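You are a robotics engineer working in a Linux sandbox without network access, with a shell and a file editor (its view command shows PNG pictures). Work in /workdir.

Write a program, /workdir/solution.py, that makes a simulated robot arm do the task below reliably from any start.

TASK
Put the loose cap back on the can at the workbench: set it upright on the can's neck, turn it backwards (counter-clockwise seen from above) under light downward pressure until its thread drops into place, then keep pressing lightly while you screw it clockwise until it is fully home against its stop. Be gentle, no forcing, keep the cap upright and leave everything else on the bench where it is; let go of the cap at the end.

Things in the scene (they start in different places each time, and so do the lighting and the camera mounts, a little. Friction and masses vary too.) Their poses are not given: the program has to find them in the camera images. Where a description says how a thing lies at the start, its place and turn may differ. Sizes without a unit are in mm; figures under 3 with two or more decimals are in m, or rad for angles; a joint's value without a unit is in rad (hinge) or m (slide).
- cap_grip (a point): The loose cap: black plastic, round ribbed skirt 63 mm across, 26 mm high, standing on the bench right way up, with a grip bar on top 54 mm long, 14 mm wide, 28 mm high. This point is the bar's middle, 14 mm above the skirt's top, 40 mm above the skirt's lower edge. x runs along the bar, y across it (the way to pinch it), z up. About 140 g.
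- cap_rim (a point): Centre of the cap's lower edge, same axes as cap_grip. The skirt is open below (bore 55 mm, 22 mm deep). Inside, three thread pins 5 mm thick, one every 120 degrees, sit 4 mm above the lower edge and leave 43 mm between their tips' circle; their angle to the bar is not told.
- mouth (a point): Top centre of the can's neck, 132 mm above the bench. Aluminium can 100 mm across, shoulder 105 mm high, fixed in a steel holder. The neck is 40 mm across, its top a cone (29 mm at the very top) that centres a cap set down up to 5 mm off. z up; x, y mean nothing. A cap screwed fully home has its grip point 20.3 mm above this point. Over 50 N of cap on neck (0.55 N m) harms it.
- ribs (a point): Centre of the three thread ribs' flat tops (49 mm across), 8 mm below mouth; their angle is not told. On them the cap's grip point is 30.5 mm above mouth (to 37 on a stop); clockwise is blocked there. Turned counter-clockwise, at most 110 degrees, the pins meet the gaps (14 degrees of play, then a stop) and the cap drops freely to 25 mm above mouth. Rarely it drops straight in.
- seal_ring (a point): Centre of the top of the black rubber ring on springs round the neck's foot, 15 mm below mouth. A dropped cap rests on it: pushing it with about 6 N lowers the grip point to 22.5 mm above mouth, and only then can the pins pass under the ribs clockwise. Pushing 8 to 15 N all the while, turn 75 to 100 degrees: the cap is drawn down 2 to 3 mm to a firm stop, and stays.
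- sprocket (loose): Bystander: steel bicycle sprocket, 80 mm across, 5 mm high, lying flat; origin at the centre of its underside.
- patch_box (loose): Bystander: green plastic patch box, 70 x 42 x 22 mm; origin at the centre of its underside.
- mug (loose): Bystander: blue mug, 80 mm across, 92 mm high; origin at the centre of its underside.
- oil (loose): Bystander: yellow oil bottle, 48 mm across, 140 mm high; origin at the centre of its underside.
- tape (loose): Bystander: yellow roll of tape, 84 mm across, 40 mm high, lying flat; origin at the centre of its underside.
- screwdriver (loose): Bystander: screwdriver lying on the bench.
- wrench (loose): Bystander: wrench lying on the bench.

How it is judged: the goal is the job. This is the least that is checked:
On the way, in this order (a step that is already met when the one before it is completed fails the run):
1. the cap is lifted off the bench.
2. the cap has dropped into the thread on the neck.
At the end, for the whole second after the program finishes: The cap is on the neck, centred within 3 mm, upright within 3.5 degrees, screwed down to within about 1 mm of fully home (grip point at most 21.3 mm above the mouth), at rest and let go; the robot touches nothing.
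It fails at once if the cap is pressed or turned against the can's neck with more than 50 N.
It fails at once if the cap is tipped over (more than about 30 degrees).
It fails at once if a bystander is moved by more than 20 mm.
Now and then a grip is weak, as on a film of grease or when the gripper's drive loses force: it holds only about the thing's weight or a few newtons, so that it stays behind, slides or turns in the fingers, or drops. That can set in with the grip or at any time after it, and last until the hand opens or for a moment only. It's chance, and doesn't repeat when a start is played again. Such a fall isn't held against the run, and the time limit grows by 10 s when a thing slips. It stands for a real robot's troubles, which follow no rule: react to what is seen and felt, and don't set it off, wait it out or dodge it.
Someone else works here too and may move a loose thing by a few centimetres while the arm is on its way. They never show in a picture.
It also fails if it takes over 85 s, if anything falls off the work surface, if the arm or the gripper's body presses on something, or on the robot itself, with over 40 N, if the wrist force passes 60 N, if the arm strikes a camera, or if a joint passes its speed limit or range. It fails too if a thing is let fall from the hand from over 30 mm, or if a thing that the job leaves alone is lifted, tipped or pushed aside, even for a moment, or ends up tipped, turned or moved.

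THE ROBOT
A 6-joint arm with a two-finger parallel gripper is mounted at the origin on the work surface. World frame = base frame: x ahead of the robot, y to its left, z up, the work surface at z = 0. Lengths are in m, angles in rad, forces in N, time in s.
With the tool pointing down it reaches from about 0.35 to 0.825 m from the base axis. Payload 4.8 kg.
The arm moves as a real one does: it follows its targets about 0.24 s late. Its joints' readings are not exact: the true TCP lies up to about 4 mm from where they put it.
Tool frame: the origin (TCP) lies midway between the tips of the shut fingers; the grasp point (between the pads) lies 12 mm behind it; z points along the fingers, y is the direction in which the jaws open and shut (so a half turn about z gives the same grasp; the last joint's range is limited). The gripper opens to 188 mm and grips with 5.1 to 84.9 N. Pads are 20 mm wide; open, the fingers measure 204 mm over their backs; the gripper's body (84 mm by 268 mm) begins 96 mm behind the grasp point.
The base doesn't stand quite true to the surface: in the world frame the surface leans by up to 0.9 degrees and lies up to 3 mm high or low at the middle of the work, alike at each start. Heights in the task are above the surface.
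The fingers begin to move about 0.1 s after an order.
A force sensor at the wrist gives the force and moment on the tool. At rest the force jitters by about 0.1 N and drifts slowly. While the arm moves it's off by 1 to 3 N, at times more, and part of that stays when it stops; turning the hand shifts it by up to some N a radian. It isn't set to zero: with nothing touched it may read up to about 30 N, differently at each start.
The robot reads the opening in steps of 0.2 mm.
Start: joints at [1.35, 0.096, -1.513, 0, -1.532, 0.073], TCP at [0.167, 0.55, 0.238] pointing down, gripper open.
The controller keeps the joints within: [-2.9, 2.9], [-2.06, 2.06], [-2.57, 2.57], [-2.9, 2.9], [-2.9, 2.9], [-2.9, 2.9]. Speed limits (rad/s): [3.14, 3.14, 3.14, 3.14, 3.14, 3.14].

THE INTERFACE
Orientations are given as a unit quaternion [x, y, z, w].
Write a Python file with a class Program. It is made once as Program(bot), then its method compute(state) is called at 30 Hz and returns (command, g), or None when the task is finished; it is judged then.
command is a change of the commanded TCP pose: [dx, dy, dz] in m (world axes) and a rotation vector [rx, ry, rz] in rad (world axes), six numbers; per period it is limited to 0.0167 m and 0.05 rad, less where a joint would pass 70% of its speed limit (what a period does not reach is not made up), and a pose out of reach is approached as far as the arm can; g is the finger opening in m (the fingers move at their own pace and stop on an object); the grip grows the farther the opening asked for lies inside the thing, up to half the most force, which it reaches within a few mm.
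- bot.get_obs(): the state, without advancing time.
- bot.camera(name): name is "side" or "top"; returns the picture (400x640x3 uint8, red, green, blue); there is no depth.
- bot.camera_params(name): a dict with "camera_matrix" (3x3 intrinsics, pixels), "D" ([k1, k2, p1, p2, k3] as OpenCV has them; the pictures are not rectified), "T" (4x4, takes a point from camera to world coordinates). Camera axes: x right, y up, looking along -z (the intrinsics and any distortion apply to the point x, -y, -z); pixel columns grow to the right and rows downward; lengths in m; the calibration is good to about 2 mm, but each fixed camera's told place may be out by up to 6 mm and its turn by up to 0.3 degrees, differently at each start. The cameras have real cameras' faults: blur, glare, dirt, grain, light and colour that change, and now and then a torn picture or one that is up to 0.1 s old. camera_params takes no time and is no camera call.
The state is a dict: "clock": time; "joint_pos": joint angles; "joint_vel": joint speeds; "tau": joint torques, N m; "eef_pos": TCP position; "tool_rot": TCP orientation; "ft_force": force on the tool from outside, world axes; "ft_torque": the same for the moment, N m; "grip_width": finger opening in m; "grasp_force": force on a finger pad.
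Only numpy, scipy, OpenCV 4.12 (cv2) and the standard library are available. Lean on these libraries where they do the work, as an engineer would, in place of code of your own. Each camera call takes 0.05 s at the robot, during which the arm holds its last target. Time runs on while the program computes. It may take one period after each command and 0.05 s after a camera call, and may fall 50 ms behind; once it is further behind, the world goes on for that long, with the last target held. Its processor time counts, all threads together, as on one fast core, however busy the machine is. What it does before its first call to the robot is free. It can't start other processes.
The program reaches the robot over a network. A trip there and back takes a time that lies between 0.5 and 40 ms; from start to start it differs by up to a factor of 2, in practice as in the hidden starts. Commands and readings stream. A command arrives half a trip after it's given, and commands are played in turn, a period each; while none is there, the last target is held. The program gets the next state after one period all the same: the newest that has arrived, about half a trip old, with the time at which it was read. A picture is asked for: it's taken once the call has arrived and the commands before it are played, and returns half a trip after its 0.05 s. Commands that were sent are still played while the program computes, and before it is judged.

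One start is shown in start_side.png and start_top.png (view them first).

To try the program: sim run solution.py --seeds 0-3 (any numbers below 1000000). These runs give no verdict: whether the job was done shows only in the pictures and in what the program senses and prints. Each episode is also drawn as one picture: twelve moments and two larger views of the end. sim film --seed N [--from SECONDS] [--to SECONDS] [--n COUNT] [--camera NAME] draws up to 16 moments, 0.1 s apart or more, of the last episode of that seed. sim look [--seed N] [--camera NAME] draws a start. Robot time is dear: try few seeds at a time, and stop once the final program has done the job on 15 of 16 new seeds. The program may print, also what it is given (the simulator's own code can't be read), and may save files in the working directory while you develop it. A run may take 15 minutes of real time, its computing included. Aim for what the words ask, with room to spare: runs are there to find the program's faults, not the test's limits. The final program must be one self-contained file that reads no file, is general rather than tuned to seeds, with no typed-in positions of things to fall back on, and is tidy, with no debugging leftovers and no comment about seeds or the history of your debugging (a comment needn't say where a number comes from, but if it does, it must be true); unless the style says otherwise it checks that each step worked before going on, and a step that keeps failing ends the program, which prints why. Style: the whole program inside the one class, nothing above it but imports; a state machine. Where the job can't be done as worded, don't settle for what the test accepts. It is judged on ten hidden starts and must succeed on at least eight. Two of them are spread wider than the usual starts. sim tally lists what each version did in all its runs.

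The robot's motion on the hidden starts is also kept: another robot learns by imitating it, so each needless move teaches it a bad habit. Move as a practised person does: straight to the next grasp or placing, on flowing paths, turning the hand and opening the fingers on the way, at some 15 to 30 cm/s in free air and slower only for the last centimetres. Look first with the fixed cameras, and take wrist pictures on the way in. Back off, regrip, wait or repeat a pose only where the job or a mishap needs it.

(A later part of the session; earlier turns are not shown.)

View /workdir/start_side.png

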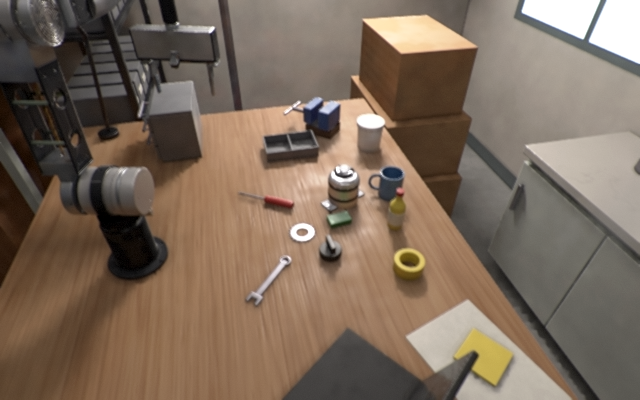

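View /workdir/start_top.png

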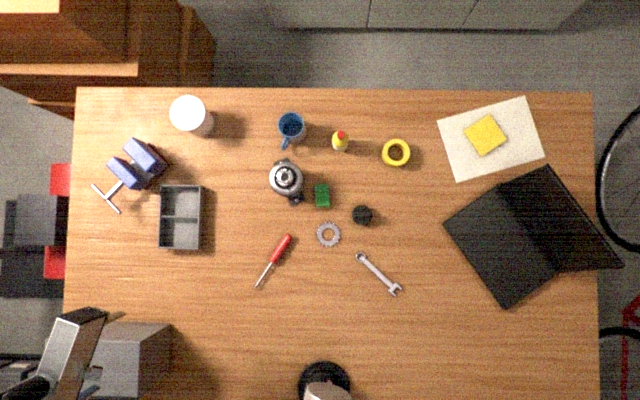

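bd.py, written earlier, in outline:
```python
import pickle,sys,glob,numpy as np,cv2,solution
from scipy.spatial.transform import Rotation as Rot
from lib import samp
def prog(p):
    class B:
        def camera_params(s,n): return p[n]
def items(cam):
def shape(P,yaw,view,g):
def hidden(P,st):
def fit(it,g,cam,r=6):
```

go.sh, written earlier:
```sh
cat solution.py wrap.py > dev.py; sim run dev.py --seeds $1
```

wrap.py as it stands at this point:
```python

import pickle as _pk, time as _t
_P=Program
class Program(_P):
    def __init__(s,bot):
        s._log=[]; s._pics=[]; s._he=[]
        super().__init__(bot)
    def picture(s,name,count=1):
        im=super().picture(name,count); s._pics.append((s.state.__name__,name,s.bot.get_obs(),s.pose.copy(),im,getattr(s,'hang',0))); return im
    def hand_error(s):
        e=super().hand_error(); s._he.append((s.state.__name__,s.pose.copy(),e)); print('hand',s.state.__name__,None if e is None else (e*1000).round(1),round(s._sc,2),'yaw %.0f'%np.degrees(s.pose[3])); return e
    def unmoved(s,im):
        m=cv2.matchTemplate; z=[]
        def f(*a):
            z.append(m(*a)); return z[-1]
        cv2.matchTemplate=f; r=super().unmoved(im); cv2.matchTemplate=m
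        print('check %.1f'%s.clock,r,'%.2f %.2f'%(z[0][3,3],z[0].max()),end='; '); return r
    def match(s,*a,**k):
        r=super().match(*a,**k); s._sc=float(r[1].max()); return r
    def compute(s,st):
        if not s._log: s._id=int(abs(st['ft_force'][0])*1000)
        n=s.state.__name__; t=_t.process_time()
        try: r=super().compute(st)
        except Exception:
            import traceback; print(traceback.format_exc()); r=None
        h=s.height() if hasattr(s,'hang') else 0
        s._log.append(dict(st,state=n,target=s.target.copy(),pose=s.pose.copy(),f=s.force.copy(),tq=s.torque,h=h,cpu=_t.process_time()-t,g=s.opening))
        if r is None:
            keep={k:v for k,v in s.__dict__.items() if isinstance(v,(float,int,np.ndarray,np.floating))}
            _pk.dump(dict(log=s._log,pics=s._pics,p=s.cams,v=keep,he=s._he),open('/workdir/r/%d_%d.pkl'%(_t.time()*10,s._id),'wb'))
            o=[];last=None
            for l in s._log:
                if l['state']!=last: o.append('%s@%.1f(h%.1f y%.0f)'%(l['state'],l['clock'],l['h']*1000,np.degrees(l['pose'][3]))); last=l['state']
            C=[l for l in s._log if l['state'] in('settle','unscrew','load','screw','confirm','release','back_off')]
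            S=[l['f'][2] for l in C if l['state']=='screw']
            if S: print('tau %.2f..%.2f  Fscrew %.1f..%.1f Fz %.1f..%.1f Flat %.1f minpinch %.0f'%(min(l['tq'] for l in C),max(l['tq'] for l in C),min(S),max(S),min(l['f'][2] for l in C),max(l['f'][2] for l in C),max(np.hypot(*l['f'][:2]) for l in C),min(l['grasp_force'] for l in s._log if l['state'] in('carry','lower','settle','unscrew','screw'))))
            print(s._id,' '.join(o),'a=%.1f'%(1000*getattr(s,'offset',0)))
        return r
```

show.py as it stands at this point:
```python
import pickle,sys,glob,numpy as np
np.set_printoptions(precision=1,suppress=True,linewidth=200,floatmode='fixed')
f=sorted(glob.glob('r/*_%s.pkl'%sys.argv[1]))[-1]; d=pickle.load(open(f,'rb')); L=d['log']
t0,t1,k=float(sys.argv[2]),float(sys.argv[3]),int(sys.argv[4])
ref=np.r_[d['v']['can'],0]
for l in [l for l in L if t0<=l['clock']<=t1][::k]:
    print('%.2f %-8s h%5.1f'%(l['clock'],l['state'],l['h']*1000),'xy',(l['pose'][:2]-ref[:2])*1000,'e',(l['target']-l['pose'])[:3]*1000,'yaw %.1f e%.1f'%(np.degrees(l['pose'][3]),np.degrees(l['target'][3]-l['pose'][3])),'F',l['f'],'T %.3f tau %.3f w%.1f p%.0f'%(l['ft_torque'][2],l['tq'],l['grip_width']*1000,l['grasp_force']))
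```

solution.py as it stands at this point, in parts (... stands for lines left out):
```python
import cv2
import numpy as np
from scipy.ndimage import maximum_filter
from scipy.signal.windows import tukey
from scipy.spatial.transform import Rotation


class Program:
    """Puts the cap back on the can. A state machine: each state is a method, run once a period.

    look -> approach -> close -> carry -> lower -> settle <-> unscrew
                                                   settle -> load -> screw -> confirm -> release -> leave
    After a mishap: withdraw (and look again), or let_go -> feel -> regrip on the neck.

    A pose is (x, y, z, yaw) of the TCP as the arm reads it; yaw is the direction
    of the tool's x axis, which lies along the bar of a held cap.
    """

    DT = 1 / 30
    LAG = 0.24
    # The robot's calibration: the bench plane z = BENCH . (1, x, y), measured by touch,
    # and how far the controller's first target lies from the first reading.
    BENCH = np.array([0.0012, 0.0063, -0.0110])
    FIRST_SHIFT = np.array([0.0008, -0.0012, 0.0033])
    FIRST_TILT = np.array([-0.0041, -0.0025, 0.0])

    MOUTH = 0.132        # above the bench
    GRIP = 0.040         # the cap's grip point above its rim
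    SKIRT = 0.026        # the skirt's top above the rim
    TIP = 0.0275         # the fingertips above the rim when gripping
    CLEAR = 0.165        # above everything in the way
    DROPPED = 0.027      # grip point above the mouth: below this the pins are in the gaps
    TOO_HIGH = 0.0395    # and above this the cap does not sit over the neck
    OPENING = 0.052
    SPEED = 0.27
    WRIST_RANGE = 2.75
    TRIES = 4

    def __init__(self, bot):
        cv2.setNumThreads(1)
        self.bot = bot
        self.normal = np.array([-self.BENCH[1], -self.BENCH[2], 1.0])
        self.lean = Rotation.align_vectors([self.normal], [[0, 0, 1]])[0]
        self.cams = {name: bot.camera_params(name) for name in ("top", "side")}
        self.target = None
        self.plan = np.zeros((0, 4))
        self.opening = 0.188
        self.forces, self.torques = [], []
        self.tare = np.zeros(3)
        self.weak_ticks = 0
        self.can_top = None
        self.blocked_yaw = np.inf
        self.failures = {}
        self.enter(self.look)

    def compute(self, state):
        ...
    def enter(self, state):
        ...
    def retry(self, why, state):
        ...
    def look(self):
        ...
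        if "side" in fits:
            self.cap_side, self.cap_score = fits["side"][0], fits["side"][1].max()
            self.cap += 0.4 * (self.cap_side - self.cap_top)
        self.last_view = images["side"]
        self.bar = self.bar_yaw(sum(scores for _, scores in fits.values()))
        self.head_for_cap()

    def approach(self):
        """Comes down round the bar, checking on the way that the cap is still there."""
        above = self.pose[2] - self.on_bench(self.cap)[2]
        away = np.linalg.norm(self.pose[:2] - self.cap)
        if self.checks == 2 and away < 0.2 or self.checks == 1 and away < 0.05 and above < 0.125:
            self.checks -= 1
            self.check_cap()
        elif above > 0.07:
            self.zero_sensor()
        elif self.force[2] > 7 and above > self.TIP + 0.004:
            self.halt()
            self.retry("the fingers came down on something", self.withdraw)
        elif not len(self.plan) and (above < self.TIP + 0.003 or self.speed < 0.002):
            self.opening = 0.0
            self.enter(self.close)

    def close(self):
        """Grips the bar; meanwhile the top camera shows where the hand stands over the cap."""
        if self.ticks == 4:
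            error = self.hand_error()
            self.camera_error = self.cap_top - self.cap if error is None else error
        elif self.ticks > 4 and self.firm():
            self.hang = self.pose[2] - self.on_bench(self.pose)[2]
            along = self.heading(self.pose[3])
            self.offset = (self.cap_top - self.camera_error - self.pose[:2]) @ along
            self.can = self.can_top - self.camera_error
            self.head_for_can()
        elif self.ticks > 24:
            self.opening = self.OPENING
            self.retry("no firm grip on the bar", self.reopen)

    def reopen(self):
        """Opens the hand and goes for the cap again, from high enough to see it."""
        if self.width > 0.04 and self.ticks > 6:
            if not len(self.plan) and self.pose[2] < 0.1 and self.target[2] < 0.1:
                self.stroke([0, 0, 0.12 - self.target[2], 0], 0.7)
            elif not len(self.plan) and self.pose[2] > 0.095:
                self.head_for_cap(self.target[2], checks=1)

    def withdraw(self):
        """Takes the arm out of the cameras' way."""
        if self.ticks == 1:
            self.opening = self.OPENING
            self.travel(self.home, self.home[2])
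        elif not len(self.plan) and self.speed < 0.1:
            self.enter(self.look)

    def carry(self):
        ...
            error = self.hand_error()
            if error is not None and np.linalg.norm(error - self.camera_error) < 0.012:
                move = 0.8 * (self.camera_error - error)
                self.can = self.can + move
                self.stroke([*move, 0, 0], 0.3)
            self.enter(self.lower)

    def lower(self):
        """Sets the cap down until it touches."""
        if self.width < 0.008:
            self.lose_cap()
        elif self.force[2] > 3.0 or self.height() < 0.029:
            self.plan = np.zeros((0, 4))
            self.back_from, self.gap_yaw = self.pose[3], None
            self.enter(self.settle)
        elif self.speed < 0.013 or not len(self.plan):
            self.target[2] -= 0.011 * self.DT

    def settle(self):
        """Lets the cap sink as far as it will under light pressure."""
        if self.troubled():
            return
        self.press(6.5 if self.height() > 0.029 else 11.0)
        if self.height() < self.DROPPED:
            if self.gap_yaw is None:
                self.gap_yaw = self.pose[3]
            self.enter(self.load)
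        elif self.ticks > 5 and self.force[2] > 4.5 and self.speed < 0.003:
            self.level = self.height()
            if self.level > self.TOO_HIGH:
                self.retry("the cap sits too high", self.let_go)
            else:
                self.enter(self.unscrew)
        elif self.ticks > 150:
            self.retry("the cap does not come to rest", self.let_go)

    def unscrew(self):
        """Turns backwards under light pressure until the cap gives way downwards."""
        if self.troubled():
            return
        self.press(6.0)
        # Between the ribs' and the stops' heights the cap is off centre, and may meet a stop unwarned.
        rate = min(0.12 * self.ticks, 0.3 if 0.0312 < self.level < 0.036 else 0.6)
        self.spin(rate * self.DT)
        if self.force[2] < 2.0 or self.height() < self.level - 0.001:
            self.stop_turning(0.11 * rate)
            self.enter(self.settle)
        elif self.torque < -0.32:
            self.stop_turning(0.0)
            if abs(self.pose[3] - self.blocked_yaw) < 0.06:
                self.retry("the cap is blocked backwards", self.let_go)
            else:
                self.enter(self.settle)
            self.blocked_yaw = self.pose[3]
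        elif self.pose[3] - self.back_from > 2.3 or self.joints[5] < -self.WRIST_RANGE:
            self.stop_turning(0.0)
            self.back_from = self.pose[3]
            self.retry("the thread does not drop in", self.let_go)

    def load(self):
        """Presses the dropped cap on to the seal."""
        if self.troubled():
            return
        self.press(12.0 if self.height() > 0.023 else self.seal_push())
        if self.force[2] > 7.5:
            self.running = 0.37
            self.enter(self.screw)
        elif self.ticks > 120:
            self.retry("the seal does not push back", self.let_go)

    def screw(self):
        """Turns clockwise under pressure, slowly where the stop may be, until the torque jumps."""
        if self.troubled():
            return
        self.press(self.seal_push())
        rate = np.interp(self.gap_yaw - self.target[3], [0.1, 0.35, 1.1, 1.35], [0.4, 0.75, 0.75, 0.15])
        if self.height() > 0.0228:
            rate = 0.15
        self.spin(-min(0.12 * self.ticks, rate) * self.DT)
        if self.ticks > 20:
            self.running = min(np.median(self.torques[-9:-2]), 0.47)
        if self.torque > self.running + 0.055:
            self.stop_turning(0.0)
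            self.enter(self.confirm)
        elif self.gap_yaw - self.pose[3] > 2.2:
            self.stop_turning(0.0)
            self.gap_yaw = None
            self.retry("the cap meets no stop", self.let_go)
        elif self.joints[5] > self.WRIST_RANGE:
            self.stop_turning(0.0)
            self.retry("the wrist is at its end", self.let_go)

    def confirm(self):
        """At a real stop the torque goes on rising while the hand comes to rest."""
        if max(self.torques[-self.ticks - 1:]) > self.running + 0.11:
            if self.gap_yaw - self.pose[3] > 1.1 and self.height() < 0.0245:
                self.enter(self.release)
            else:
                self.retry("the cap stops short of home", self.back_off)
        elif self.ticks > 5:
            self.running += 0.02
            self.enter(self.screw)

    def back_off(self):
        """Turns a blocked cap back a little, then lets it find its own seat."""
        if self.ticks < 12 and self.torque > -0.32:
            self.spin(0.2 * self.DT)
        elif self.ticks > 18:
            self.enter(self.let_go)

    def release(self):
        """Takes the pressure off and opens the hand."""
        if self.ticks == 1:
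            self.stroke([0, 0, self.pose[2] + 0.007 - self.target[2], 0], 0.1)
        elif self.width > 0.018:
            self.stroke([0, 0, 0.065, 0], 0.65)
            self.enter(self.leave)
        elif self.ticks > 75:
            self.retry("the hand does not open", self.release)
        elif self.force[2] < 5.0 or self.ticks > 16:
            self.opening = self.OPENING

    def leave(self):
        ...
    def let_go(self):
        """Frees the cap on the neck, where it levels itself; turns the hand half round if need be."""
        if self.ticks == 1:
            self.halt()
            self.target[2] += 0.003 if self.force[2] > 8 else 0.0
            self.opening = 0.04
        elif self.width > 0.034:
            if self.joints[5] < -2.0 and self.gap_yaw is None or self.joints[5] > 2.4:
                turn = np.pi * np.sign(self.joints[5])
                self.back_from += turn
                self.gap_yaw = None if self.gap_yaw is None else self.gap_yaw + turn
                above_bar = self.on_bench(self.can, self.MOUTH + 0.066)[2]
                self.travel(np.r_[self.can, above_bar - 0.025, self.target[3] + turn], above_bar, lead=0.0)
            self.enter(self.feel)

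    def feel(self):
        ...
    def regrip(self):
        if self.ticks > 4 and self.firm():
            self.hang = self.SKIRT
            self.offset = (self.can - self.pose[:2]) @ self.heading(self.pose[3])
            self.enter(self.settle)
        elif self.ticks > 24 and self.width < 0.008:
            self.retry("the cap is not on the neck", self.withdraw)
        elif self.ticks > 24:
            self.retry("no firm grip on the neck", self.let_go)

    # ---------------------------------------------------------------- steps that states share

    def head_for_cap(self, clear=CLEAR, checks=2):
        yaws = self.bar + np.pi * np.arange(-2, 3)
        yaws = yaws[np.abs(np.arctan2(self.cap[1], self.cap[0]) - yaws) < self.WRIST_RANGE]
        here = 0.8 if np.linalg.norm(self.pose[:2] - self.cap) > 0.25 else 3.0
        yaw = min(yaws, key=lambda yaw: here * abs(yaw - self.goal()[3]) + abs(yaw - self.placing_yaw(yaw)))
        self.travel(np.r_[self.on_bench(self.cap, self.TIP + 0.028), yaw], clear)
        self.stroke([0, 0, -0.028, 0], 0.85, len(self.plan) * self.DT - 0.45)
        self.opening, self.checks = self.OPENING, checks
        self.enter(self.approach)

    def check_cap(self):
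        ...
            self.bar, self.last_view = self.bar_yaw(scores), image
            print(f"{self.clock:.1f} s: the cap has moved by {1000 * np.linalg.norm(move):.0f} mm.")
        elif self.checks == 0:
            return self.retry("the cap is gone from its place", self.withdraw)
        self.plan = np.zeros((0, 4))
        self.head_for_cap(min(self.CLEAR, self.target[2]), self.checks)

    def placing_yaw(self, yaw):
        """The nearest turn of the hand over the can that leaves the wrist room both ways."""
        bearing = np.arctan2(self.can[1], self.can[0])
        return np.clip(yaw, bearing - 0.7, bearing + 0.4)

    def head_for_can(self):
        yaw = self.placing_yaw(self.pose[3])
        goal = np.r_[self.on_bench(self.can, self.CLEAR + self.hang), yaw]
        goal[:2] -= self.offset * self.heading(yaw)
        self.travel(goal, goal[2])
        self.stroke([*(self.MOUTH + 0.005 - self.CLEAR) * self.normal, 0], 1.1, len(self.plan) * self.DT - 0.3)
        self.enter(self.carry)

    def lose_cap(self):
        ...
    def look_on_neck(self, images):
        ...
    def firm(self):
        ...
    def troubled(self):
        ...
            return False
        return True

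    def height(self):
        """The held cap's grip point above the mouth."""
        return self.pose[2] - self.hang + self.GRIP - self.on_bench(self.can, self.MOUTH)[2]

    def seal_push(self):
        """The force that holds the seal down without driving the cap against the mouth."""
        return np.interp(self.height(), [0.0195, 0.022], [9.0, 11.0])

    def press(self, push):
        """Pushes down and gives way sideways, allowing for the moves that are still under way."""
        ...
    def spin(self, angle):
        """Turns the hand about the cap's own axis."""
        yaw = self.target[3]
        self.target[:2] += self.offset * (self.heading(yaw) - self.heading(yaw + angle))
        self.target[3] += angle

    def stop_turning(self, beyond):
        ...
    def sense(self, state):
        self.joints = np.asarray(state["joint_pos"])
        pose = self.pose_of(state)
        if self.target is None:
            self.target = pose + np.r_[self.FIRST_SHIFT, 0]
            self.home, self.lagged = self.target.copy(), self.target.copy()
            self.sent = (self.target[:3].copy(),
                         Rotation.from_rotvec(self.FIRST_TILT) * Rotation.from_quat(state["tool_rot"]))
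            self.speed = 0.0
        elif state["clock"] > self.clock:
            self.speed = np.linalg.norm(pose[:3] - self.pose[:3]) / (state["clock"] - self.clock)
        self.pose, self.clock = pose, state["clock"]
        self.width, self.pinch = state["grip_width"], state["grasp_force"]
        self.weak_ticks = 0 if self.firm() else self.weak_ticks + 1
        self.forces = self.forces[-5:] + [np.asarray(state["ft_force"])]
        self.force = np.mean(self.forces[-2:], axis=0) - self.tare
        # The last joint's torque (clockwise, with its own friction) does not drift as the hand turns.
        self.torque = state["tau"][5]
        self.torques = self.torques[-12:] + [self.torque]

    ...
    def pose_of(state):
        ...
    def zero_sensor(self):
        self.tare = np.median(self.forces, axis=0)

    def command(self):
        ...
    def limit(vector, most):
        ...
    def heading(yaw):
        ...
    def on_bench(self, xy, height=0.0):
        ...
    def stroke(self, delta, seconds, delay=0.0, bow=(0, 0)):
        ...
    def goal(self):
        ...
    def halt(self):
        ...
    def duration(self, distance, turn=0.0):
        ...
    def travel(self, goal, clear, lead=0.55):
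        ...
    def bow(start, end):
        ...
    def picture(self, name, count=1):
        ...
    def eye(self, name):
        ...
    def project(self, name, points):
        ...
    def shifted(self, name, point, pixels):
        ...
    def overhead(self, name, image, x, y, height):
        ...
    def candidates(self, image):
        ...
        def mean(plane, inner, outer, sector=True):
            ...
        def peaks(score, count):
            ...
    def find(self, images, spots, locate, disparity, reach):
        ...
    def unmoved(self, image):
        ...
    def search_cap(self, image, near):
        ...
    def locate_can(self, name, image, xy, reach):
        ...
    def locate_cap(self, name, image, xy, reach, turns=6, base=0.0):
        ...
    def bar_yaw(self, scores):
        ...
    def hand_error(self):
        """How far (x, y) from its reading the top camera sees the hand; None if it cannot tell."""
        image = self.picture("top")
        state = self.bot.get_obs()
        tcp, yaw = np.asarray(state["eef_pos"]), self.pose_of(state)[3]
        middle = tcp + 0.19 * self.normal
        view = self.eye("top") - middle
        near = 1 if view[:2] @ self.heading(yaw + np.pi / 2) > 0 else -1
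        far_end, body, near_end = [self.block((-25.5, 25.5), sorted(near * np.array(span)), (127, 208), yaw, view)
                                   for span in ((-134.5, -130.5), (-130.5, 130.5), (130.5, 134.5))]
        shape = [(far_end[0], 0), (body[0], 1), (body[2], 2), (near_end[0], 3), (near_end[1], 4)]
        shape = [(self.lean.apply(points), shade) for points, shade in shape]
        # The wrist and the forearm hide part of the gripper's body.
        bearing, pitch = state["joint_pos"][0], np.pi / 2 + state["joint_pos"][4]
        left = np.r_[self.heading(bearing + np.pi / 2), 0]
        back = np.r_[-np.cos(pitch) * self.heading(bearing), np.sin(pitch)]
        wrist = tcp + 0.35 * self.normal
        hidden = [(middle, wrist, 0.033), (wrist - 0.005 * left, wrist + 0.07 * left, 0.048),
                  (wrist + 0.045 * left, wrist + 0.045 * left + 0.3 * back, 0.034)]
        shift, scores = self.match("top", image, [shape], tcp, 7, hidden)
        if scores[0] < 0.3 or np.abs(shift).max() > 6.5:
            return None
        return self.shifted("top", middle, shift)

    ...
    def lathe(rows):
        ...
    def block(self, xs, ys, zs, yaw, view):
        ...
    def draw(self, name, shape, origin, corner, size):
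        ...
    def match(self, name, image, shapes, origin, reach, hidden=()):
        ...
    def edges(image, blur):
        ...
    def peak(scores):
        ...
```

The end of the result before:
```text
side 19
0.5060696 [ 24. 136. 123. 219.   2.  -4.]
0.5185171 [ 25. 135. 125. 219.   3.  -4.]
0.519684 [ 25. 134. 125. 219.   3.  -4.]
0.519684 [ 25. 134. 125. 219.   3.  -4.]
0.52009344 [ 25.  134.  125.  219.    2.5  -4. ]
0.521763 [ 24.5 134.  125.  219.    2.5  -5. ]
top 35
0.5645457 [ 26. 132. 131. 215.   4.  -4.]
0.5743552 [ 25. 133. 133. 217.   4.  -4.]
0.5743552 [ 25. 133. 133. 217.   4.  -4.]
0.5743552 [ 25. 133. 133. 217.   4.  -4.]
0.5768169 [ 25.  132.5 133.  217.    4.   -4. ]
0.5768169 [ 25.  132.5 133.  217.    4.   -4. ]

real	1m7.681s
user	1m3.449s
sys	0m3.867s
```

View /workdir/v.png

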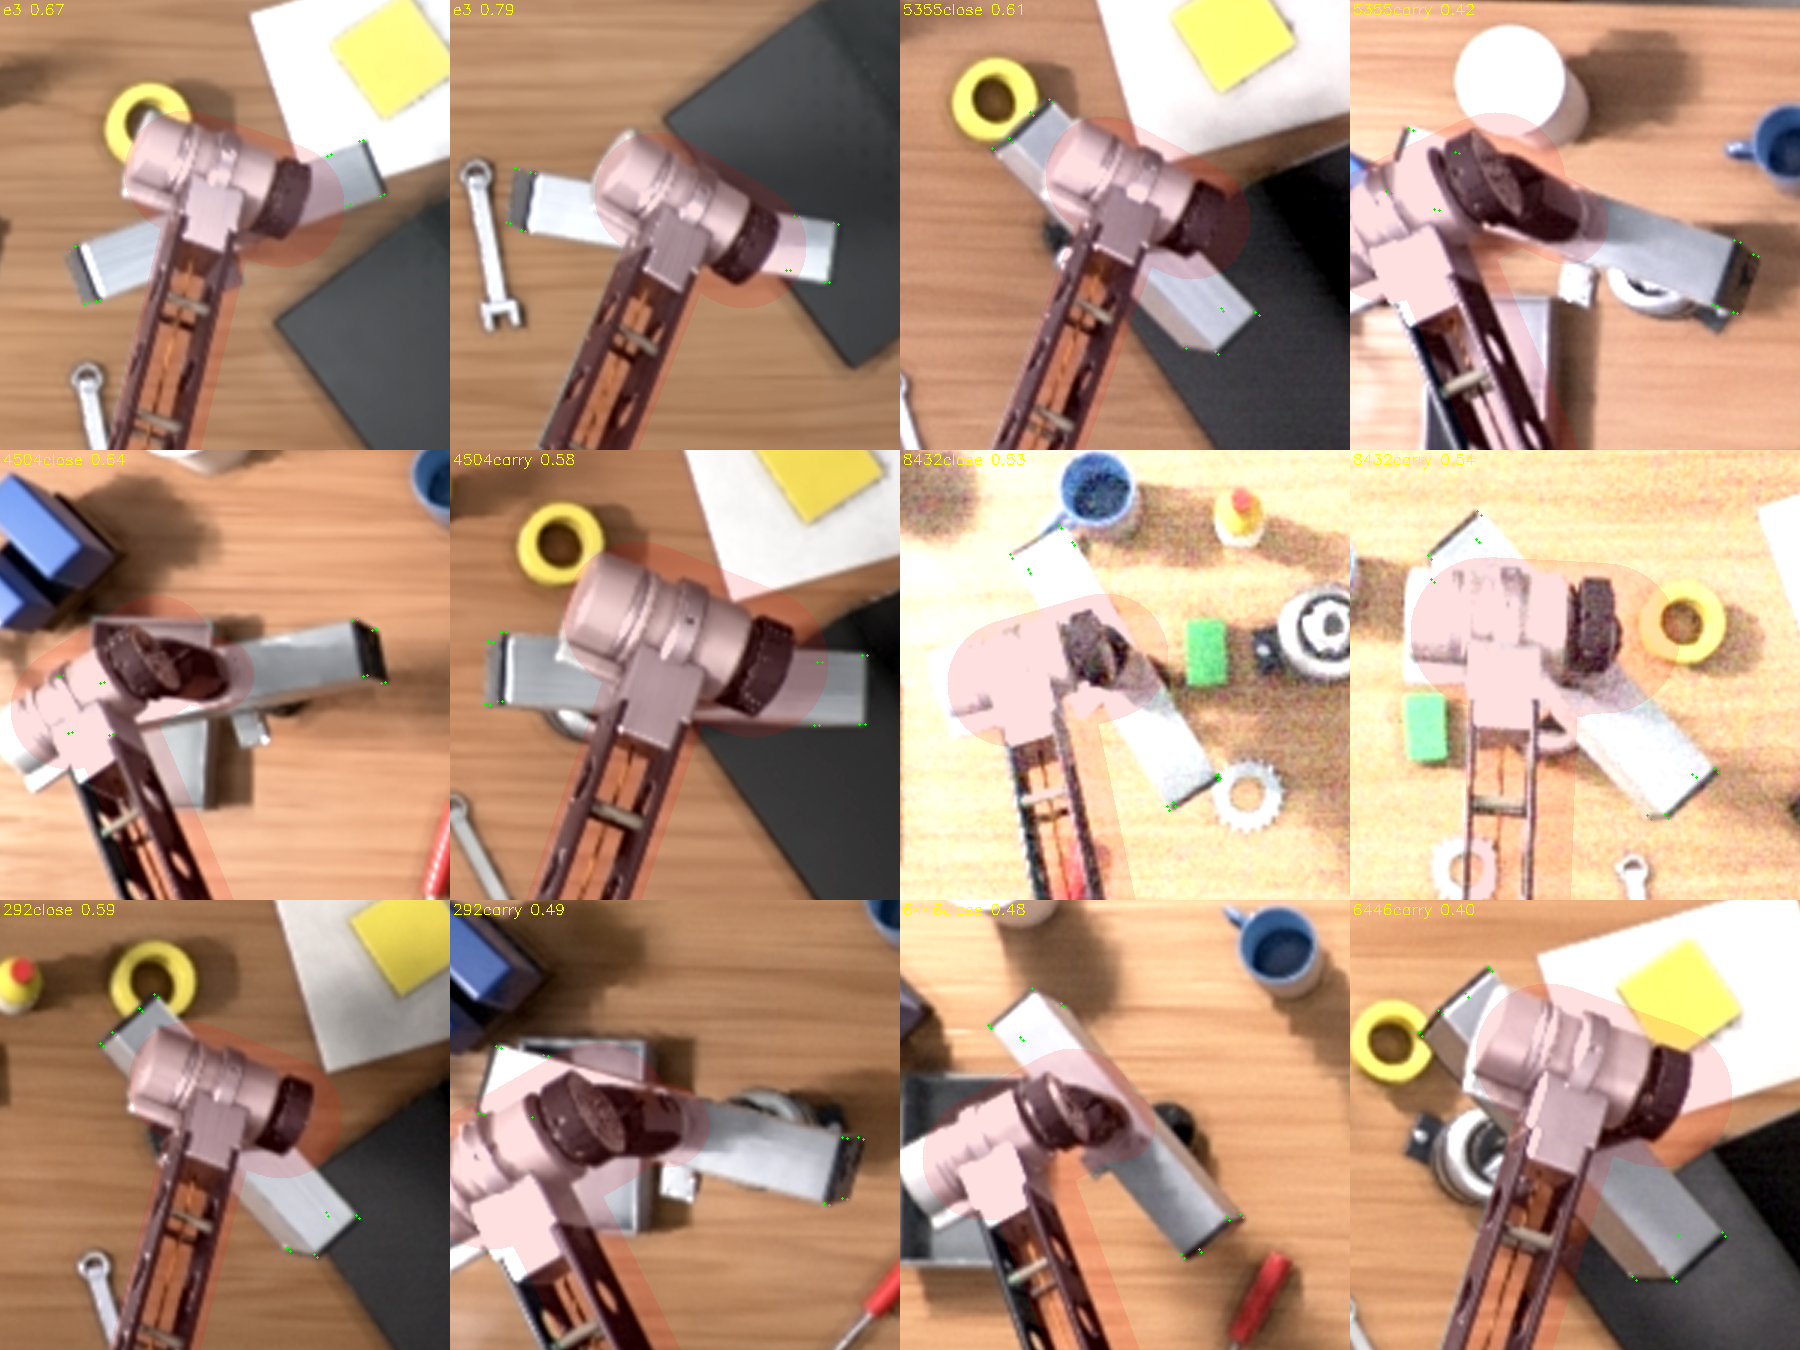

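```bash
cd /workdir; cat > cal.py <<'E'
from bd import *
import sys
g=np.array([25,132.5,131,217,4.,-4])
H=lambda y:np.array([np.cos(y),np.sin(y)])
def herr(p,ob,im):
    P,sh,d,s=fit(('',p,ob,im),g,'top',7); m=ob['eef_pos']+.19*P.normal
    return P,P.shifted('top',m,d),s
def feat(P,ob):
    t=ob['eef_pos']; y=P.pose_of(ob)[3]; b=np.arctan2(t[1],t[0]); v=(t[:2]-P.eye('top')[:2])/(P.eye('top')[2]-t[2]-.19)
    return np.c_[H(y),H(y+np.pi/2),H(b),H(b+np.pi/2),v]
A=[];B=[]
for f in sorted(glob.glob('r/*.pkl'))[1:]:
    d=pickle.load(open(f,'rb')); L=d['log']; S=[l for l in L if l['state']=='screw'][15:-5]
    if len(S)<30: continue
    M=np.vstack([np.c_[np.eye(2),-H(l['pose'][3])] for l in S]); b=np.concatenate([l['pose'][:2]+l['f'][:2]/2500 for l in S]); x=np.linalg.lstsq(M,b,rcond=None)[0]
    pics={st:(ob,im) for st,c,ob,pose,im,h in d['pics'] if c=='top'}
    P=prog(d['p']); im=pics['look'][1]; v=d['v']
    can=v['can_top'] if 'can_top' in v else P.locate_can('top',im,v['can'],3)[0]
    cap=v['cap_top'] if 'cap_top' in v else P.locate_cap('top',im,v['cap'],3,18)[0]
    ob,im=pics['close']; _,e1,s1=herr(d['p'],ob,im); y=P.pose_of(ob)[3]; a=(P.on_bench(cap,.0275)[:2]-e1-ob['eef_pos'][:2])@H(y)
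    ob2,im=pics.get('carry',pics.get('aim')); _,e2,s2=herr(d['p'],ob2,im); c=P.on_bench(can,.14)[:2]-e2
    regrip=any(l['state']=='regrip' for l in L)
    print(f[-10:],'a true %.1f est %.1f'%(x[2]*1e3,a*1e3),'R' if regrip else ' ','can err',(c-x[:2])*1e3,'e1',e1*1e3,'e2',e2*1e3,'%.2f %.2f'%(s1,s2),cap,can,'%.0f %.0f'%(np.degrees(y),np.degrees(P.pose_of(ob2)[3])))
    if not regrip and s1>.3: A.append(H(y)@feat(P,ob)); B.append(a-x[2])
    A+=list(feat(P,ob2)); B+=list(c-x[:2])
p,out=pickle.load(open('d/e3.pkl','rb'))
for st,im,im2 in out:
    P,e,s=herr(p,st,im['top']); cap=P.locate_cap('top',im2['top'],st['eef_pos'][:2]+e,3,18)[0]; y=P.pose_of(st)[3]; r=P.on_bench(cap,.0275)[:2]-e-st['eef_pos'][:2]
    print('e3',r@H(y)*1e3,r@H(y+np.pi/2)*1e3); A.append(H(y+np.pi/2)@feat(P,st)); B.append(r@H(y+np.pi/2))
A=np.array(A);B=np.array(B)*1e3
for cols in([0,1,2,3,4],[2,3,4],[2,3],[0,1]):
    x=np.linalg.lstsq(A[:,cols],B,rcond=None)[0]; r=B-A[:,cols]@x; print(cols,x,r.std()*np.sqrt(np.diag(np.linalg.inv(A[:,cols].T@A[:,cols]))),'rms',np.sqrt((B**2).mean()),r.std())
E
export OMP_NUM_THREADS=1 OPENBLAS_NUM_THREADS=1; python3 cal.py
```

```text
_18847.pkl a true -0.5 est 3.0   can err [-1.64  3.29] e1 [-5.94 -0.96] e2 [-2.96 -2.92] 0.80 0.48 [ 0.65 -0.11] [0.64 0.08] 92 -1
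2_3773.pkl a true -1.0 est -0.2   can err [-1.18  0.44] e1 [-0.17 -0.45] e2 [-1.78  1.85] 0.40 0.63 [0.57 0.16] [ 0.49 -0.2 ] 96 1
8_8517.pkl a true -1.3 est 2.1   can err [-2.12  1.68] e1 [-1.41 -3.62] e2 [-1.09 -2.74] 0.75 0.58 [ 0.52 -0.11] [0.42 0.22] 131 51
_18847.pkl a true 3.3 est 2.6 R can err [-2.32  2.53] e1 [-5.81 -1.25] e2 [-1.23 -3.4 ] 0.82 0.38 [ 0.65 -0.11] [0.64 0.08] 92 32
5_5355.pkl a true 3.8 est 1.5   can err [-0.88  3.08] e1 [-1.57 -0.77] e2 [ 2.13 -4.55] 0.61 0.43 [ 0.57 -0.32] [0.65 0.27] -44 -17
1_4504.pkl a true 3.3 est 3.7   can err [ 0.56 -0.77] e1 [-1.62 -3.09] e2 [-2.01  1.52] 0.62 0.58 [0.55 0.32] [ 0.54 -0.25] 13 -2
8_8432.pkl a true 0.8 est 1.5   can err [-2.36  3.26] e1 [6.6  3.17] e2 [6.1  2.27] 0.53 0.54 [0.59 0.1 ] [ 0.63 -0.09] -59 -49
26_292.pkl a true -1.3 est -4.9   can err [-2.29  2.3 ] e1 [-0.67 -4.36] e2 [ 1.06 -4.03] 0.59 0.49 [ 0.57 -0.24] [0.52 0.26] -46 -13
_12606.pkl a true 0.3 est 1.1   can err [-2.76  0.12] e1 [-5.53 -3.38] e2 [-5.37  0.48] 0.25 0.54 [0.47 0.32] [ 0.49 -0.19] 88 2
5_6446.pkl a true 0.6 est 3.5 R can err [-1.01  1.8 ] e1 [1.95 3.06] e2 [-1.57  2.82] 0.48 0.40 [0.56 0.25] [ 0.62 -0.27] -49 -49
e3 -4.814457359217703 1.0691100451392208
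e3 -1.8000721959327963 2.696259828550326
e3 -0.8246191426572927 0.3585108540703114
[0, 1, 2, 3, 4] [ 0.26  0.19 -2.27  1.58  4.27] [0.47 0.61 0.63 0.57 1.72] rms 2.1335702516367756 1.2870005789009156
[2, 3, 4] [-2.01  1.76  4.09] [0.45 0.33 1.69] rms 2.1335702516367756 1.2880058178715943
[2, 3] [-1.29  1.65] [0.38 0.36] rms 2.1335702516367756 1.4212208417164363
[0, 1] [-0.79  1.43] [0.44 0.5 ] rms 2.1335702516367756 1.8166915271072421
```

```bash
cd /workdir; python3 - <<'E'
s=open('solution.py').read()
def rep(a,b):
    global s
    assert s.count(a)==1,a
    s=s.replace(a,b)
def between(a,b,new):
    global s
    i=s.index(a); j=s.index(b,i); s=s[:i]+new+s[j:]
between('    look -> approach','    A pose is','''    look -> approach -> close -> carry -> lower -> settle -> load -> screw -> release -> leave,
    where settle goes by way of centre and unscrew until the thread has dropped in.
    After a mishap: reopen or withdraw on the bench; back_off, let_go -> feel -> regrip on the neck.

''')
rep("""    # The robot's calibration: the bench plane z = BENCH . (1, x, y), measured by touch,
    # and how far the controller's first target lies from the first reading.
""","""    # The robot's calibration, as measured: the bench plane z = BENCH . (1, x, y); how far the
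    # controller's first target lies from the first reading; and how far (outwards, leftwards)
    # the fingertips stand from where the picture of the gripper's body puts them.
""")
rep("""0.0])

    MOUTH""","""0.0])
    TIP_SHIFT = np.array([-0.0020, 0.0018])
    SENSOR = 0.215       # the wrist sensor above the TCP

    MOUTH""")
rep("""    TOO_HIGH = 0.0395    # and above this the cap does not sit over the neck
""","""    PERCHED = 0.0371     # above this the cap stands off centre, on a stop or on the mouth
    TOO_HIGH = 0.0395    # and above this it has slid in the fingers
""")
rep("""        self.forces, self.torques = [], []
""","""        self.wrenches = []
""")
between('    def approach(self):','    def withdraw(self):','''    def approach(self):
        """Comes down round the bar, checking on the way that the cap is still there."""
        above = self.pose[2] - self.on_bench(self.cap)[2]
        if not self.checked and above < 0.128 and np.linalg.norm(self.pose[:2] - self.cap) < 0.05:
            self.checked = True
            self.check_cap()
        elif above > 0.07:
            self.zero_sensor()
        elif self.force[2] > 7 and above > self.TIP + 0.004:
            self.halt()
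            self.retry("the fingers came down on something", self.withdraw)
        elif not len(self.plan) and (above < self.TIP + 0.003 or self.speed < 0.002):
            self.enter(self.close)

    def close(self):
        """Grips the bar; meanwhile the top camera shows where the hand stands over the cap."""
        self.opening = 0.0
        if self.ticks == 4:
            error = self.hand_error()
            self.camera_error = self.cap_top - self.cap if error is None else error
        elif self.ticks > 4 and self.firm():
            self.hang = self.pose[2] - self.on_bench(self.pose)[2]
            self.offset = self.along_bar(self.on_bench(self.cap_top - self.camera_error, self.hang))
            self.can = self.can_top - self.camera_error
            self.head_for_can()
        elif self.ticks > 16 and 0.012 < self.width < 0.0155:
            self.retry("the grip on the bar is weak", self.reopen)
        elif self.ticks > 24:
            self.retry("the fingers missed the bar", self.withdraw)

    def reopen(self):
        """Opens the hand and takes the bar anew, coming down again if the hand has left it behind."""
        self.opening = self.OPENING
        if self.width > 0.035 and not len(self.plan):
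            above = self.pose[2] - self.on_bench(self.cap)[2]
            if above < self.TIP + 0.003:
                self.enter(self.close)
            elif above > 0.105:
                self.head_for_cap(self.target[2])
            elif self.target[2] < 0.115:
                self.stroke([0, 0, 0.125 - self.target[2], 0], 0.6)

''')
between('    def lower(self):','    def unscrew(self):','''    def lower(self):
        """Sets the cap down until it touches."""
        if self.width < 0.008:
            self.lose_cap()
        elif self.force[2] > 3.0 or self.height() < 0.029:
            self.plan = np.zeros((0, 4))
            self.target[2] = self.lagged[2] = max(self.target[2], self.pose[2] - 0.002)
            self.untouched = np.mean(self.wrenches[:6], axis=0)
            self.back_from, self.gap_yaw = self.pose[3], None
            self.enter(self.settle)
        elif len(self.plan) < 5:
            self.target[:3] -= 0.011 * self.DT * self.normal

    def settle(self):
        """Lets the cap sink as far as it will under light pressure."""
        if self.troubled():
            return
        self.press(6.5 if self.height() > 0.029 else 11.0)
        if self.height() < self.DROPPED:
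            if self.gap_yaw is None:
                self.gap_yaw = self.pose[3]
            self.offset += 0.5 * (self.along_bar(self.on_bench(self.can, self.MOUTH)) - self.offset)
            self.enter(self.load)
        elif self.ticks > 5 and self.force[2] > 4.5 and self.speed < 0.003:
            self.level = self.height()
            if self.level > self.PERCHED and self.untouched is not None:
                self.towards = self.contact_direction()
                self.enter(self.centre)
            elif self.level > self.TOO_HIGH:
                self.retry("the cap sits too high", self.let_go)
            else:
                self.enter(self.unscrew)
            self.untouched = None
        elif self.ticks > 150:
            self.retry("the cap does not come to rest", self.let_go)

    def centre(self):
        """Slides a perched cap towards the side it rests on, until it goes down over the neck."""
        if self.troubled():
            return
        self.press(5.0, give=False)
        self.target[:2] += 0.009 * self.DT * self.towards
        if self.force[2] < 2.0 or self.height() < self.level - 0.001:
            self.target[:2] = self.lagged[:2] = self.pose[:2] + 0.002 * self.towards
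            self.enter(self.settle)
        elif self.force[:2] @ self.towards < -8.0 or self.ticks > 60:
            self.target[:2] = self.lagged[:2] = self.pose[:2]
            self.enter(self.settle)

''')
between('    def load(self):','    def back_off(self):','''    def load(self):
        """Presses the dropped cap on to the seal."""
        if self.troubled():
            return
        self.press_seal()
        if self.force[2] > 7.0 or self.force[2] > 5.0 and self.height() < 0.0215:
            self.running = 0.36
            self.enter(self.screw)
        elif self.ticks > 120:
            self.retry("the seal does not push back", self.let_go)

    def screw(self):
        """Turns clockwise under pressure, slowly where the stop may be, until the torque jumps."""
        if self.troubled():
            return
        self.press_seal()
        rate = np.interp(self.gap_yaw - self.target[3], [0.1, 0.35, 1.1, 1.37], [0.35, 0.75, 0.75, 0.12])
        if self.height() > 0.023:
            rate = 0.12
        self.spin(-min(0.12 * self.ticks, rate) * self.DT)
        if self.ticks > 12:
            self.running = min(self.running + 0.08 * np.clip(self.torque - self.running, -0.04, 0.04), 0.46)
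        turned = self.gap_yaw - self.pose[3]
        if self.torque > self.running + (0.085 if turned > 1.15 else 0.14):
            self.stop_turning(0.0)
            if turned > 1.15 and self.height() < 0.0245:
                self.enter(self.release)
            else:
                self.retry("the cap stops short of home", self.back_off)
        elif turned > 2.2:
            self.stop_turning(0.0)
            self.gap_yaw = None
            self.retry("the cap meets no stop", self.let_go)
        elif self.joints[5] > self.WRIST_RANGE:
            self.stop_turning(0.0)
            self.retry("the wrist is at its end", self.let_go)

''')
rep("self.pose[2] + 0.007 - self.target[2]","self.pose[2] + 0.008 - self.target[2]")
rep("self.force[2] < 5.0 or self.ticks > 16","self.force[2] < 5.0 or self.ticks > 11")
rep("np.r_[self.can, above_bar - 0.025,","np.r_[self.on_bench(self.can, self.MOUTH + 0.03),")
rep("np.r_[self.on_bench(self.can, self.MOUTH + 0.03), self.target[3] + turn], above_bar, lead=0.0)",
    "np.r_[self.on_bench(self.can, self.MOUTH + 0.032), self.target[3] + turn], above_bar, 0.0)")
rep("""            self.offset = (self.can - self.pose[:2]) @ self.heading(self.pose[3])
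""","""            self.offset = self.along_bar(self.on_bench(self.can, self.MOUTH))
            self.untouched = None
""")
between('    def head_for_cap(','    def placing_yaw(','''    def head_for_cap(self, clear=CLEAR, lead=0.55):
        yaws = self.bar + np.pi * np.arange(-2, 3)
        yaws = yaws[np.abs(np.arctan2(self.cap[1], self.cap[0]) - yaws) < self.WRIST_RANGE]
        weight = 0.8 if np.linalg.norm(self.pose[:2] - self.cap) > 0.15 else 3.0
        yaw = min(yaws, key=lambda yaw: weight * abs(yaw - self.target[3]) + abs(yaw - self.placing_yaw(yaw)))
        self.travel(np.r_[self.on_bench(self.cap, self.TIP + 0.028), yaw], clear, lead)
        self.stroke([0, 0, -0.028, 0], 0.85, len(self.plan) * self.DT - 0.45)
        self.opening, self.checked = self.OPENING, False
        self.enter(self.approach)

    def check_cap(self):
        """Follows the cap in the side camera if it is no longer where it was."""
        if self.cap_side is None:
            return
        image = self.picture("side")
        if self.unmoved(image):
            return
        place, scores = self.locate_cap("side", image, self.search_cap(image, self.cap_side), 2, 18)
        if scores.max() < 0.65 * self.cap_score:
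            self.halt()
            return self.retry("the cap is gone from its place", self.withdraw)
        move = place - self.cap_side
        bar = self.bar_yaw(scores)
        if np.linalg.norm(move) < 0.004 and abs(np.sin(bar - self.bar)) < 0.2:
            return
        print(f"{self.clock:.1f} s: the cap has moved by {1000 * np.linalg.norm(move):.0f} mm.")
        self.cap_side, self.cap_top, self.cap = place, self.cap_top + move, self.cap + move
        self.bar, self.last_view = bar, image
        self.plan = np.zeros((0, 4))
        self.head_for_cap(max(self.target[2], self.on_bench(self.cap, 0.07)[2]), 0.3)
        self.checked = True

''')
rep("* self.normal, 0], 1.1,","* self.normal, 0], 1.15,")
between('    def seal_push(self):','    def spin(','''    def along_bar(self, point):
        """How far a point lies from the TCP in the bar's direction."""
        return (point[:2] - self.pose[:2]) @ self.heading(self.pose[3])

    def contact_direction(self):
        """From the cap's axis towards the point it rests on, by the moment that came with the touch."""
        fx, fy, fz, mx, my, _ = np.mean(self.wrenches[-4:], axis=0) - self.untouched
        arm = self.SENSOR + self.hang
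        point = np.array([-my - arm * fx, mx - arm * fy]) / fz - self.offset * self.heading(self.pose[3])
        return point / np.linalg.norm(point)

    def press(self, push, give=True):
        """Pushes down with a force, allowing for the move that is still under way."""
        down = self.force[2] + 2500.0 * (self.lagged[2] - self.target[2])
        excess = down - np.clip(down, push, push + 3.0)
        self.target[2] += np.clip(0.003 * excess, -0.012, 0.012) * self.DT
        if give:
            self.give_way()

    def press_seal(self):
        """Holds the springy seal down with 8 to 11 N, without driving the cap against the mouth."""
        lead = self.pose[2] - self.target[2]
        push = np.interp(self.height() - lead, [0.0185, 0.0198, 0.0208], [6.5, 8.4, 11.0])
        down = self.force[2] + 1000.0 * max(lead, -0.002)
        excess = down - np.clip(down, push, 13.0)
        self.target[2] += np.clip(0.004 * excess, -0.013, 0.013) * self.DT
        self.give_way()

    def give_way(self):
        """Lets the neck lead the cap sideways."""
        force = self.force[:2] - self.limit(self.force[:2], 1.2) + 2500.0 * (self.lagged - self.target)[:2]
        self.target[:2] += self.limit(0.0016 * force, 0.008) * self.DT

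''')
rep("""        self.target[:2] += self.offset * (self.heading(yaw) - self.heading(yaw + angle))
""","""        move = self.offset * (self.heading(yaw) - self.heading(yaw + angle))
        self.target[:2] += move
        self.lagged[:2] += move
""")
between("        self.forces = self.forces","        # The last joint's","""        self.wrenches = self.wrenches[-14:] + [np.r_[state["ft_force"], state["ft_torque"]]]
        self.force = np.mean(self.wrenches[-2:], axis=0)[:3] - self.tare
""")
rep("""        self.torques = self.torques[-12:] + [self.torque]
""","")
rep("np.median(self.forces, axis=0)","np.median(self.wrenches[-6:], axis=0)[:3]")
rep("""self.block((-25.5, 25.5), sorted(near * np.array(span)), (127, 208), yaw, view)
                                   for span in ((-134.5, -130.5), (-130.5, 130.5), (130.5, 134.5))]""",
"""self.block((-25, 25), sorted(near * np.array(span)), (128, 214), yaw, view)
                                   for span in ((-133, -129), (-129, 129), (129, 133))]""")
rep("""        return self.shifted("top", middle, shift)""","""        return self.shifted("top", middle, shift) + self.TIP_SHIFT @ [self.heading(bearing), left[:2]]""")
open('solution.py','w').write(s)
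s=open('wrap.py').read()
s=s.replace("in('settle','unscrew','load'","in('centre','settle','unscrew','load'")
s=s.replace("print('check %.1f'%s.clock,","print('check %.1f'%s.clock,'dist',[round(float(np.linalg.norm(l['pose'][:3]-s.on_bench(s.cap,.02))),3) for l in s._log[::-6][:6]],")
open('wrap.py','w').write(s)
E
export OMP_NUM_THREADS=1 OPENBLAS_NUM_THREADS=1; python3 - <<'E'
from bd import *
import time
for i in('292','8432'):
    d=pickle.load(open(sorted(glob.glob('r/*_%s.pkl'%i))[-1],'rb')); P=prog(d['p']); S=[im for st,c,ob,pose,im,h in d['pics'] if c=='side']
    c0=P.locate_cap('side',S[0],P.search_cap(S[0],d['v']['cap_side']),2,18); t=time.time()
    c=P.locate_cap('side',S[2],P.search_cap(S[2],c0[0]),2,18); print(c0[1].max(),c[1].max(),(c[0]-c0[0])*1e3,(d['v']['cap_side']-c0[0])*1e3,P.bar_yaw(c[1]),P.bar_yaw(c0[1]),time.time()-t)
E
sh go.sh 8-9 | grep -v drawn; sh go.sh 12-15 | grep -v drawn
```

```text
0.7239158 0.5982155 [ 9.01 11.8 ] [ 9.12 12.87] 2.399743 2.3383574 0.0923302173614502
0.7849475 0.7229929 [-19.07  -9.55] [-19.24  -9.27] 2.1272674 2.122595 0.07099151611328125
seed 8: ran (19.22 s, 0.13 s of it while the program computed)
  peaks (forces smoothed over 0.04 s; joint_speed as a share of its limit): {'wrist_N': 9.46, 'joint_speed': 0.24}; upsets: ['cap was moved 16 mm at 3.9 s']
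  printed:
    check 4.3 dist [0.112, 0.148, 0.181, 0.22, 0.263, 0.31] False 0.03 0.83; 4.3 s: the cap has moved by 15 mm.
    hand close [-2.5 -2.4] 0.59 yaw -42
    hand carry [-3.  -3.5] 0.5 yaw -13
    The cap is screwed home.
    tau -0.27..0.52  Fscrew 5.8..10.5 Fz 0.6..10.9 Flat 4.3 minpinch 29
    292 look@0.0(h0.0 y73) approach@0.5(h0.0 y73) close@5.7(h0.0 y-42) carry@6.1(h-86.1 y-42) lower@9.1(h64.2 y-13) settle@11.2(h29.7 y-13) unscrew@11.4(h28.5 y-13) settle@11.9(h27.2 y-4) load@12.0(h26.6 y-2) screw@12.7(h21.0 y-1) release@16.6(h17.7 y-88) leave@17.1(h19.1 y-87) a=-1.5
seed 9: ran (21.97 s, 0.12 s of it while the program computed)
  peaks (forces smoothed over 0.04 s; joint_speed as a share of its limit): {'wrist_N': 10.4, 'joint_speed': 0.28}; upsets: ['cap was moved 22 mm at 2.8 s']
  printed:
    check 3.2 dist [0.112, 0.147, 0.182, 0.22, 0.263, 0.31] False -0.30 0.69; 3.2 s: the cap has moved by 21 mm.
    hand close [4.3 5.6] 0.56 yaw -59
    hand carry [3.4 4.3] 0.53 yaw -49
    The cap is screwed home.
    tau -0.32..0.51  Fscrew 7.5..10.8 Fz -2.1..12.1 Flat 6.0 minpinch 42
    8432 look@0.0(h0.0 y73) approach@0.5(h0.0 y73) close@4.7(h0.0 y-59) carry@5.0(h-94.5 y-59) lower@6.9(h64.2 y-49) settle@8.4(h36.1 y-49) unscrew@8.6(h35.9 y-49) settle@9.6(h33.4 y-36) unscrew@10.8(h30.1 y-35) settle@13.6(h28.4 y49) load@14.3(h26.6 y52) screw@14.9(h21.9 y52) release@19.4(h19.5 y-38) leave@19.9(h23.3 y-38) a=3.6
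2 run
seed 12: ran (19.45 s, 0.48 s of it while the program computed)
  peaks (forces smoothed over 0.04 s; joint_speed as a share of its limit): {'wrist_N': 11.81, 'joint_speed': 0.24}
  printed:
    check 3.2 dist [0.11, 0.146, 0.182, 0.217, 0.257, 0.302] True 0.99 0.99; hand close [-0.8  5.4] 0.47 yaw -49
    hand carry [-3.1  5.3] 0.39 yaw -49
    The cap is screwed home.
    tau -0.22..0.50  Fscrew 5.7..13.0 Fz -3.8..13.0 Flat 3.9 minpinch 20
    6446 look@0.0(h0.0 y73) approach@0.8(h0.0 y73) close@4.1(h0.0 y-49) carry@4.5(h-98.2 y-49) lower@7.6(h62.3 y-49) settle@9.0(h37.4 y-49) unscrew@9.2(h36.8 y-49) settle@9.4(h34.4 y-48) unscrew@10.1(h32.7 y-45) settle@10.4(h31.7 y-43) unscrew@10.6(h31.3 y-42) settle@10.7(h29.4 y-42) unscrew@10.9(h29.5 y-41) settle@12.2(h28.5 y-8) load@12.4(h26.7 y-5) screw@13.1(h21.3 y-6) release@16.9(h18.3 y-91) leave@17.3(h22.2 y-91) a=6.7
seed 13: ran (20.27 s, 0.31 s of it while the program computed)
  peaks (forces smoothed over 0.04 s; joint_speed as a share of its limit): {'wrist_N': 11.73, 'joint_speed': 0.25}; upsets: ['cap was moved 32 mm at 2.3 s']
  printed:
    check 3.1 dist [0.11, 0.145, 0.183, 0.221, 0.265, 0.31] False -0.02 0.58; 3.1 s: the cap has moved by 31 mm.
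    hand close [0.4 3.5] 0.6 yaw 94
    hand carry [-0.5  5. ] 0.59 yaw 2
    The cap is screwed home.
    tau -0.27..0.55  Fscrew 7.3..12.5 Fz -3.2..12.5 Flat 4.8 minpinch 42
    3931 look@0.0(h0.0 y73) approach@0.7(h0.0 y73) close@4.6(h0.0 y94) carry@5.0(h-96.1 y94) lower@7.6(h64.0 y1) settle@9.0(h37.6 y1) centre@9.2(h37.1 y1) settle@9.5(h33.2 y1) unscrew@10.5(h30.3 y1) settle@12.9(h29.0 y72) load@13.3(h26.6 y75) screw@13.9(h21.7 y75) release@17.7(h18.8 y-10) leave@18.2(h22.3 y-10) a=-2.2
seed 14: ran (16.87 s, 0.65 s of it while the program computed)
  peaks (forces smoothed over 0.04 s; joint_speed as a share of its limit): {'wrist_N': 8.9, 'joint_speed': 0.24}
  printed:
    check 3.6 dist [0.112, 0.148, 0.183, 0.221, 0.265, 0.311] True 1.00 1.00; hand close [-5.2  4.1] 0.63 yaw 40
    hand carry [-4.6  6.8] 0.49 yaw 6
    The cap is screwed home.
    tau -0.17..0.51  Fscrew 7.0..10.5 Fz -3.8..10.5 Flat 3.6 minpinch 42
    10406 look@0.0(h0.0 y73) approach@1.0(h0.0 y73) close@4.5(h0.0 y40) carry@4.8(h-96.7 y40) lower@7.5(h64.2 y6) settle@9.7(h28.9 y6) load@9.8(h26.2 y6) screw@10.5(h21.3 y6) release@14.3(h18.9 y-80) leave@14.8(h23.2 y-80) a=6.3
seed 15: ran (22.02 s, 0.57 s of it while the program computed)
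  peaks (forces smoothed over 0.04 s; joint_speed as a share of its limit): {'wrist_N': 12.71, 'joint_speed': 0.28}
  printed:
    check 4.2 dist [0.111, 0.145, 0.178, 0.216, 0.26, 0.306] True 0.99 0.99; hand close [-2.6  1.9] 0.66 yaw 80
    hand carry [ 0.2 -0.5] 0.39 yaw 44
    The cap is screwed home.
    tau -0.29..0.54  Fscrew 7.8..12.6 Fz -1.5..14.1 Flat 4.7 minpinch 42
    3777 look@0.0(h0.0 y73) approach@0.9(h0.0 y73) close@5.0(h0.0 y80) carry@5.4(h-88.8 y80) lower@8.0(h61.5 y44) settle@9.4(h37.8 y44) centre@9.6(h37.6 y44) settle@10.5(h34.3 y44) unscrew@11.9(h30.3 y44) settle@13.9(h29.3 y103) load@14.3(h26.5 y106) screw@15.0(h21.2 y106) release@19.4(h18.9 y17) leave@19.9(h19.3 y17) a=1.2
4 run
```

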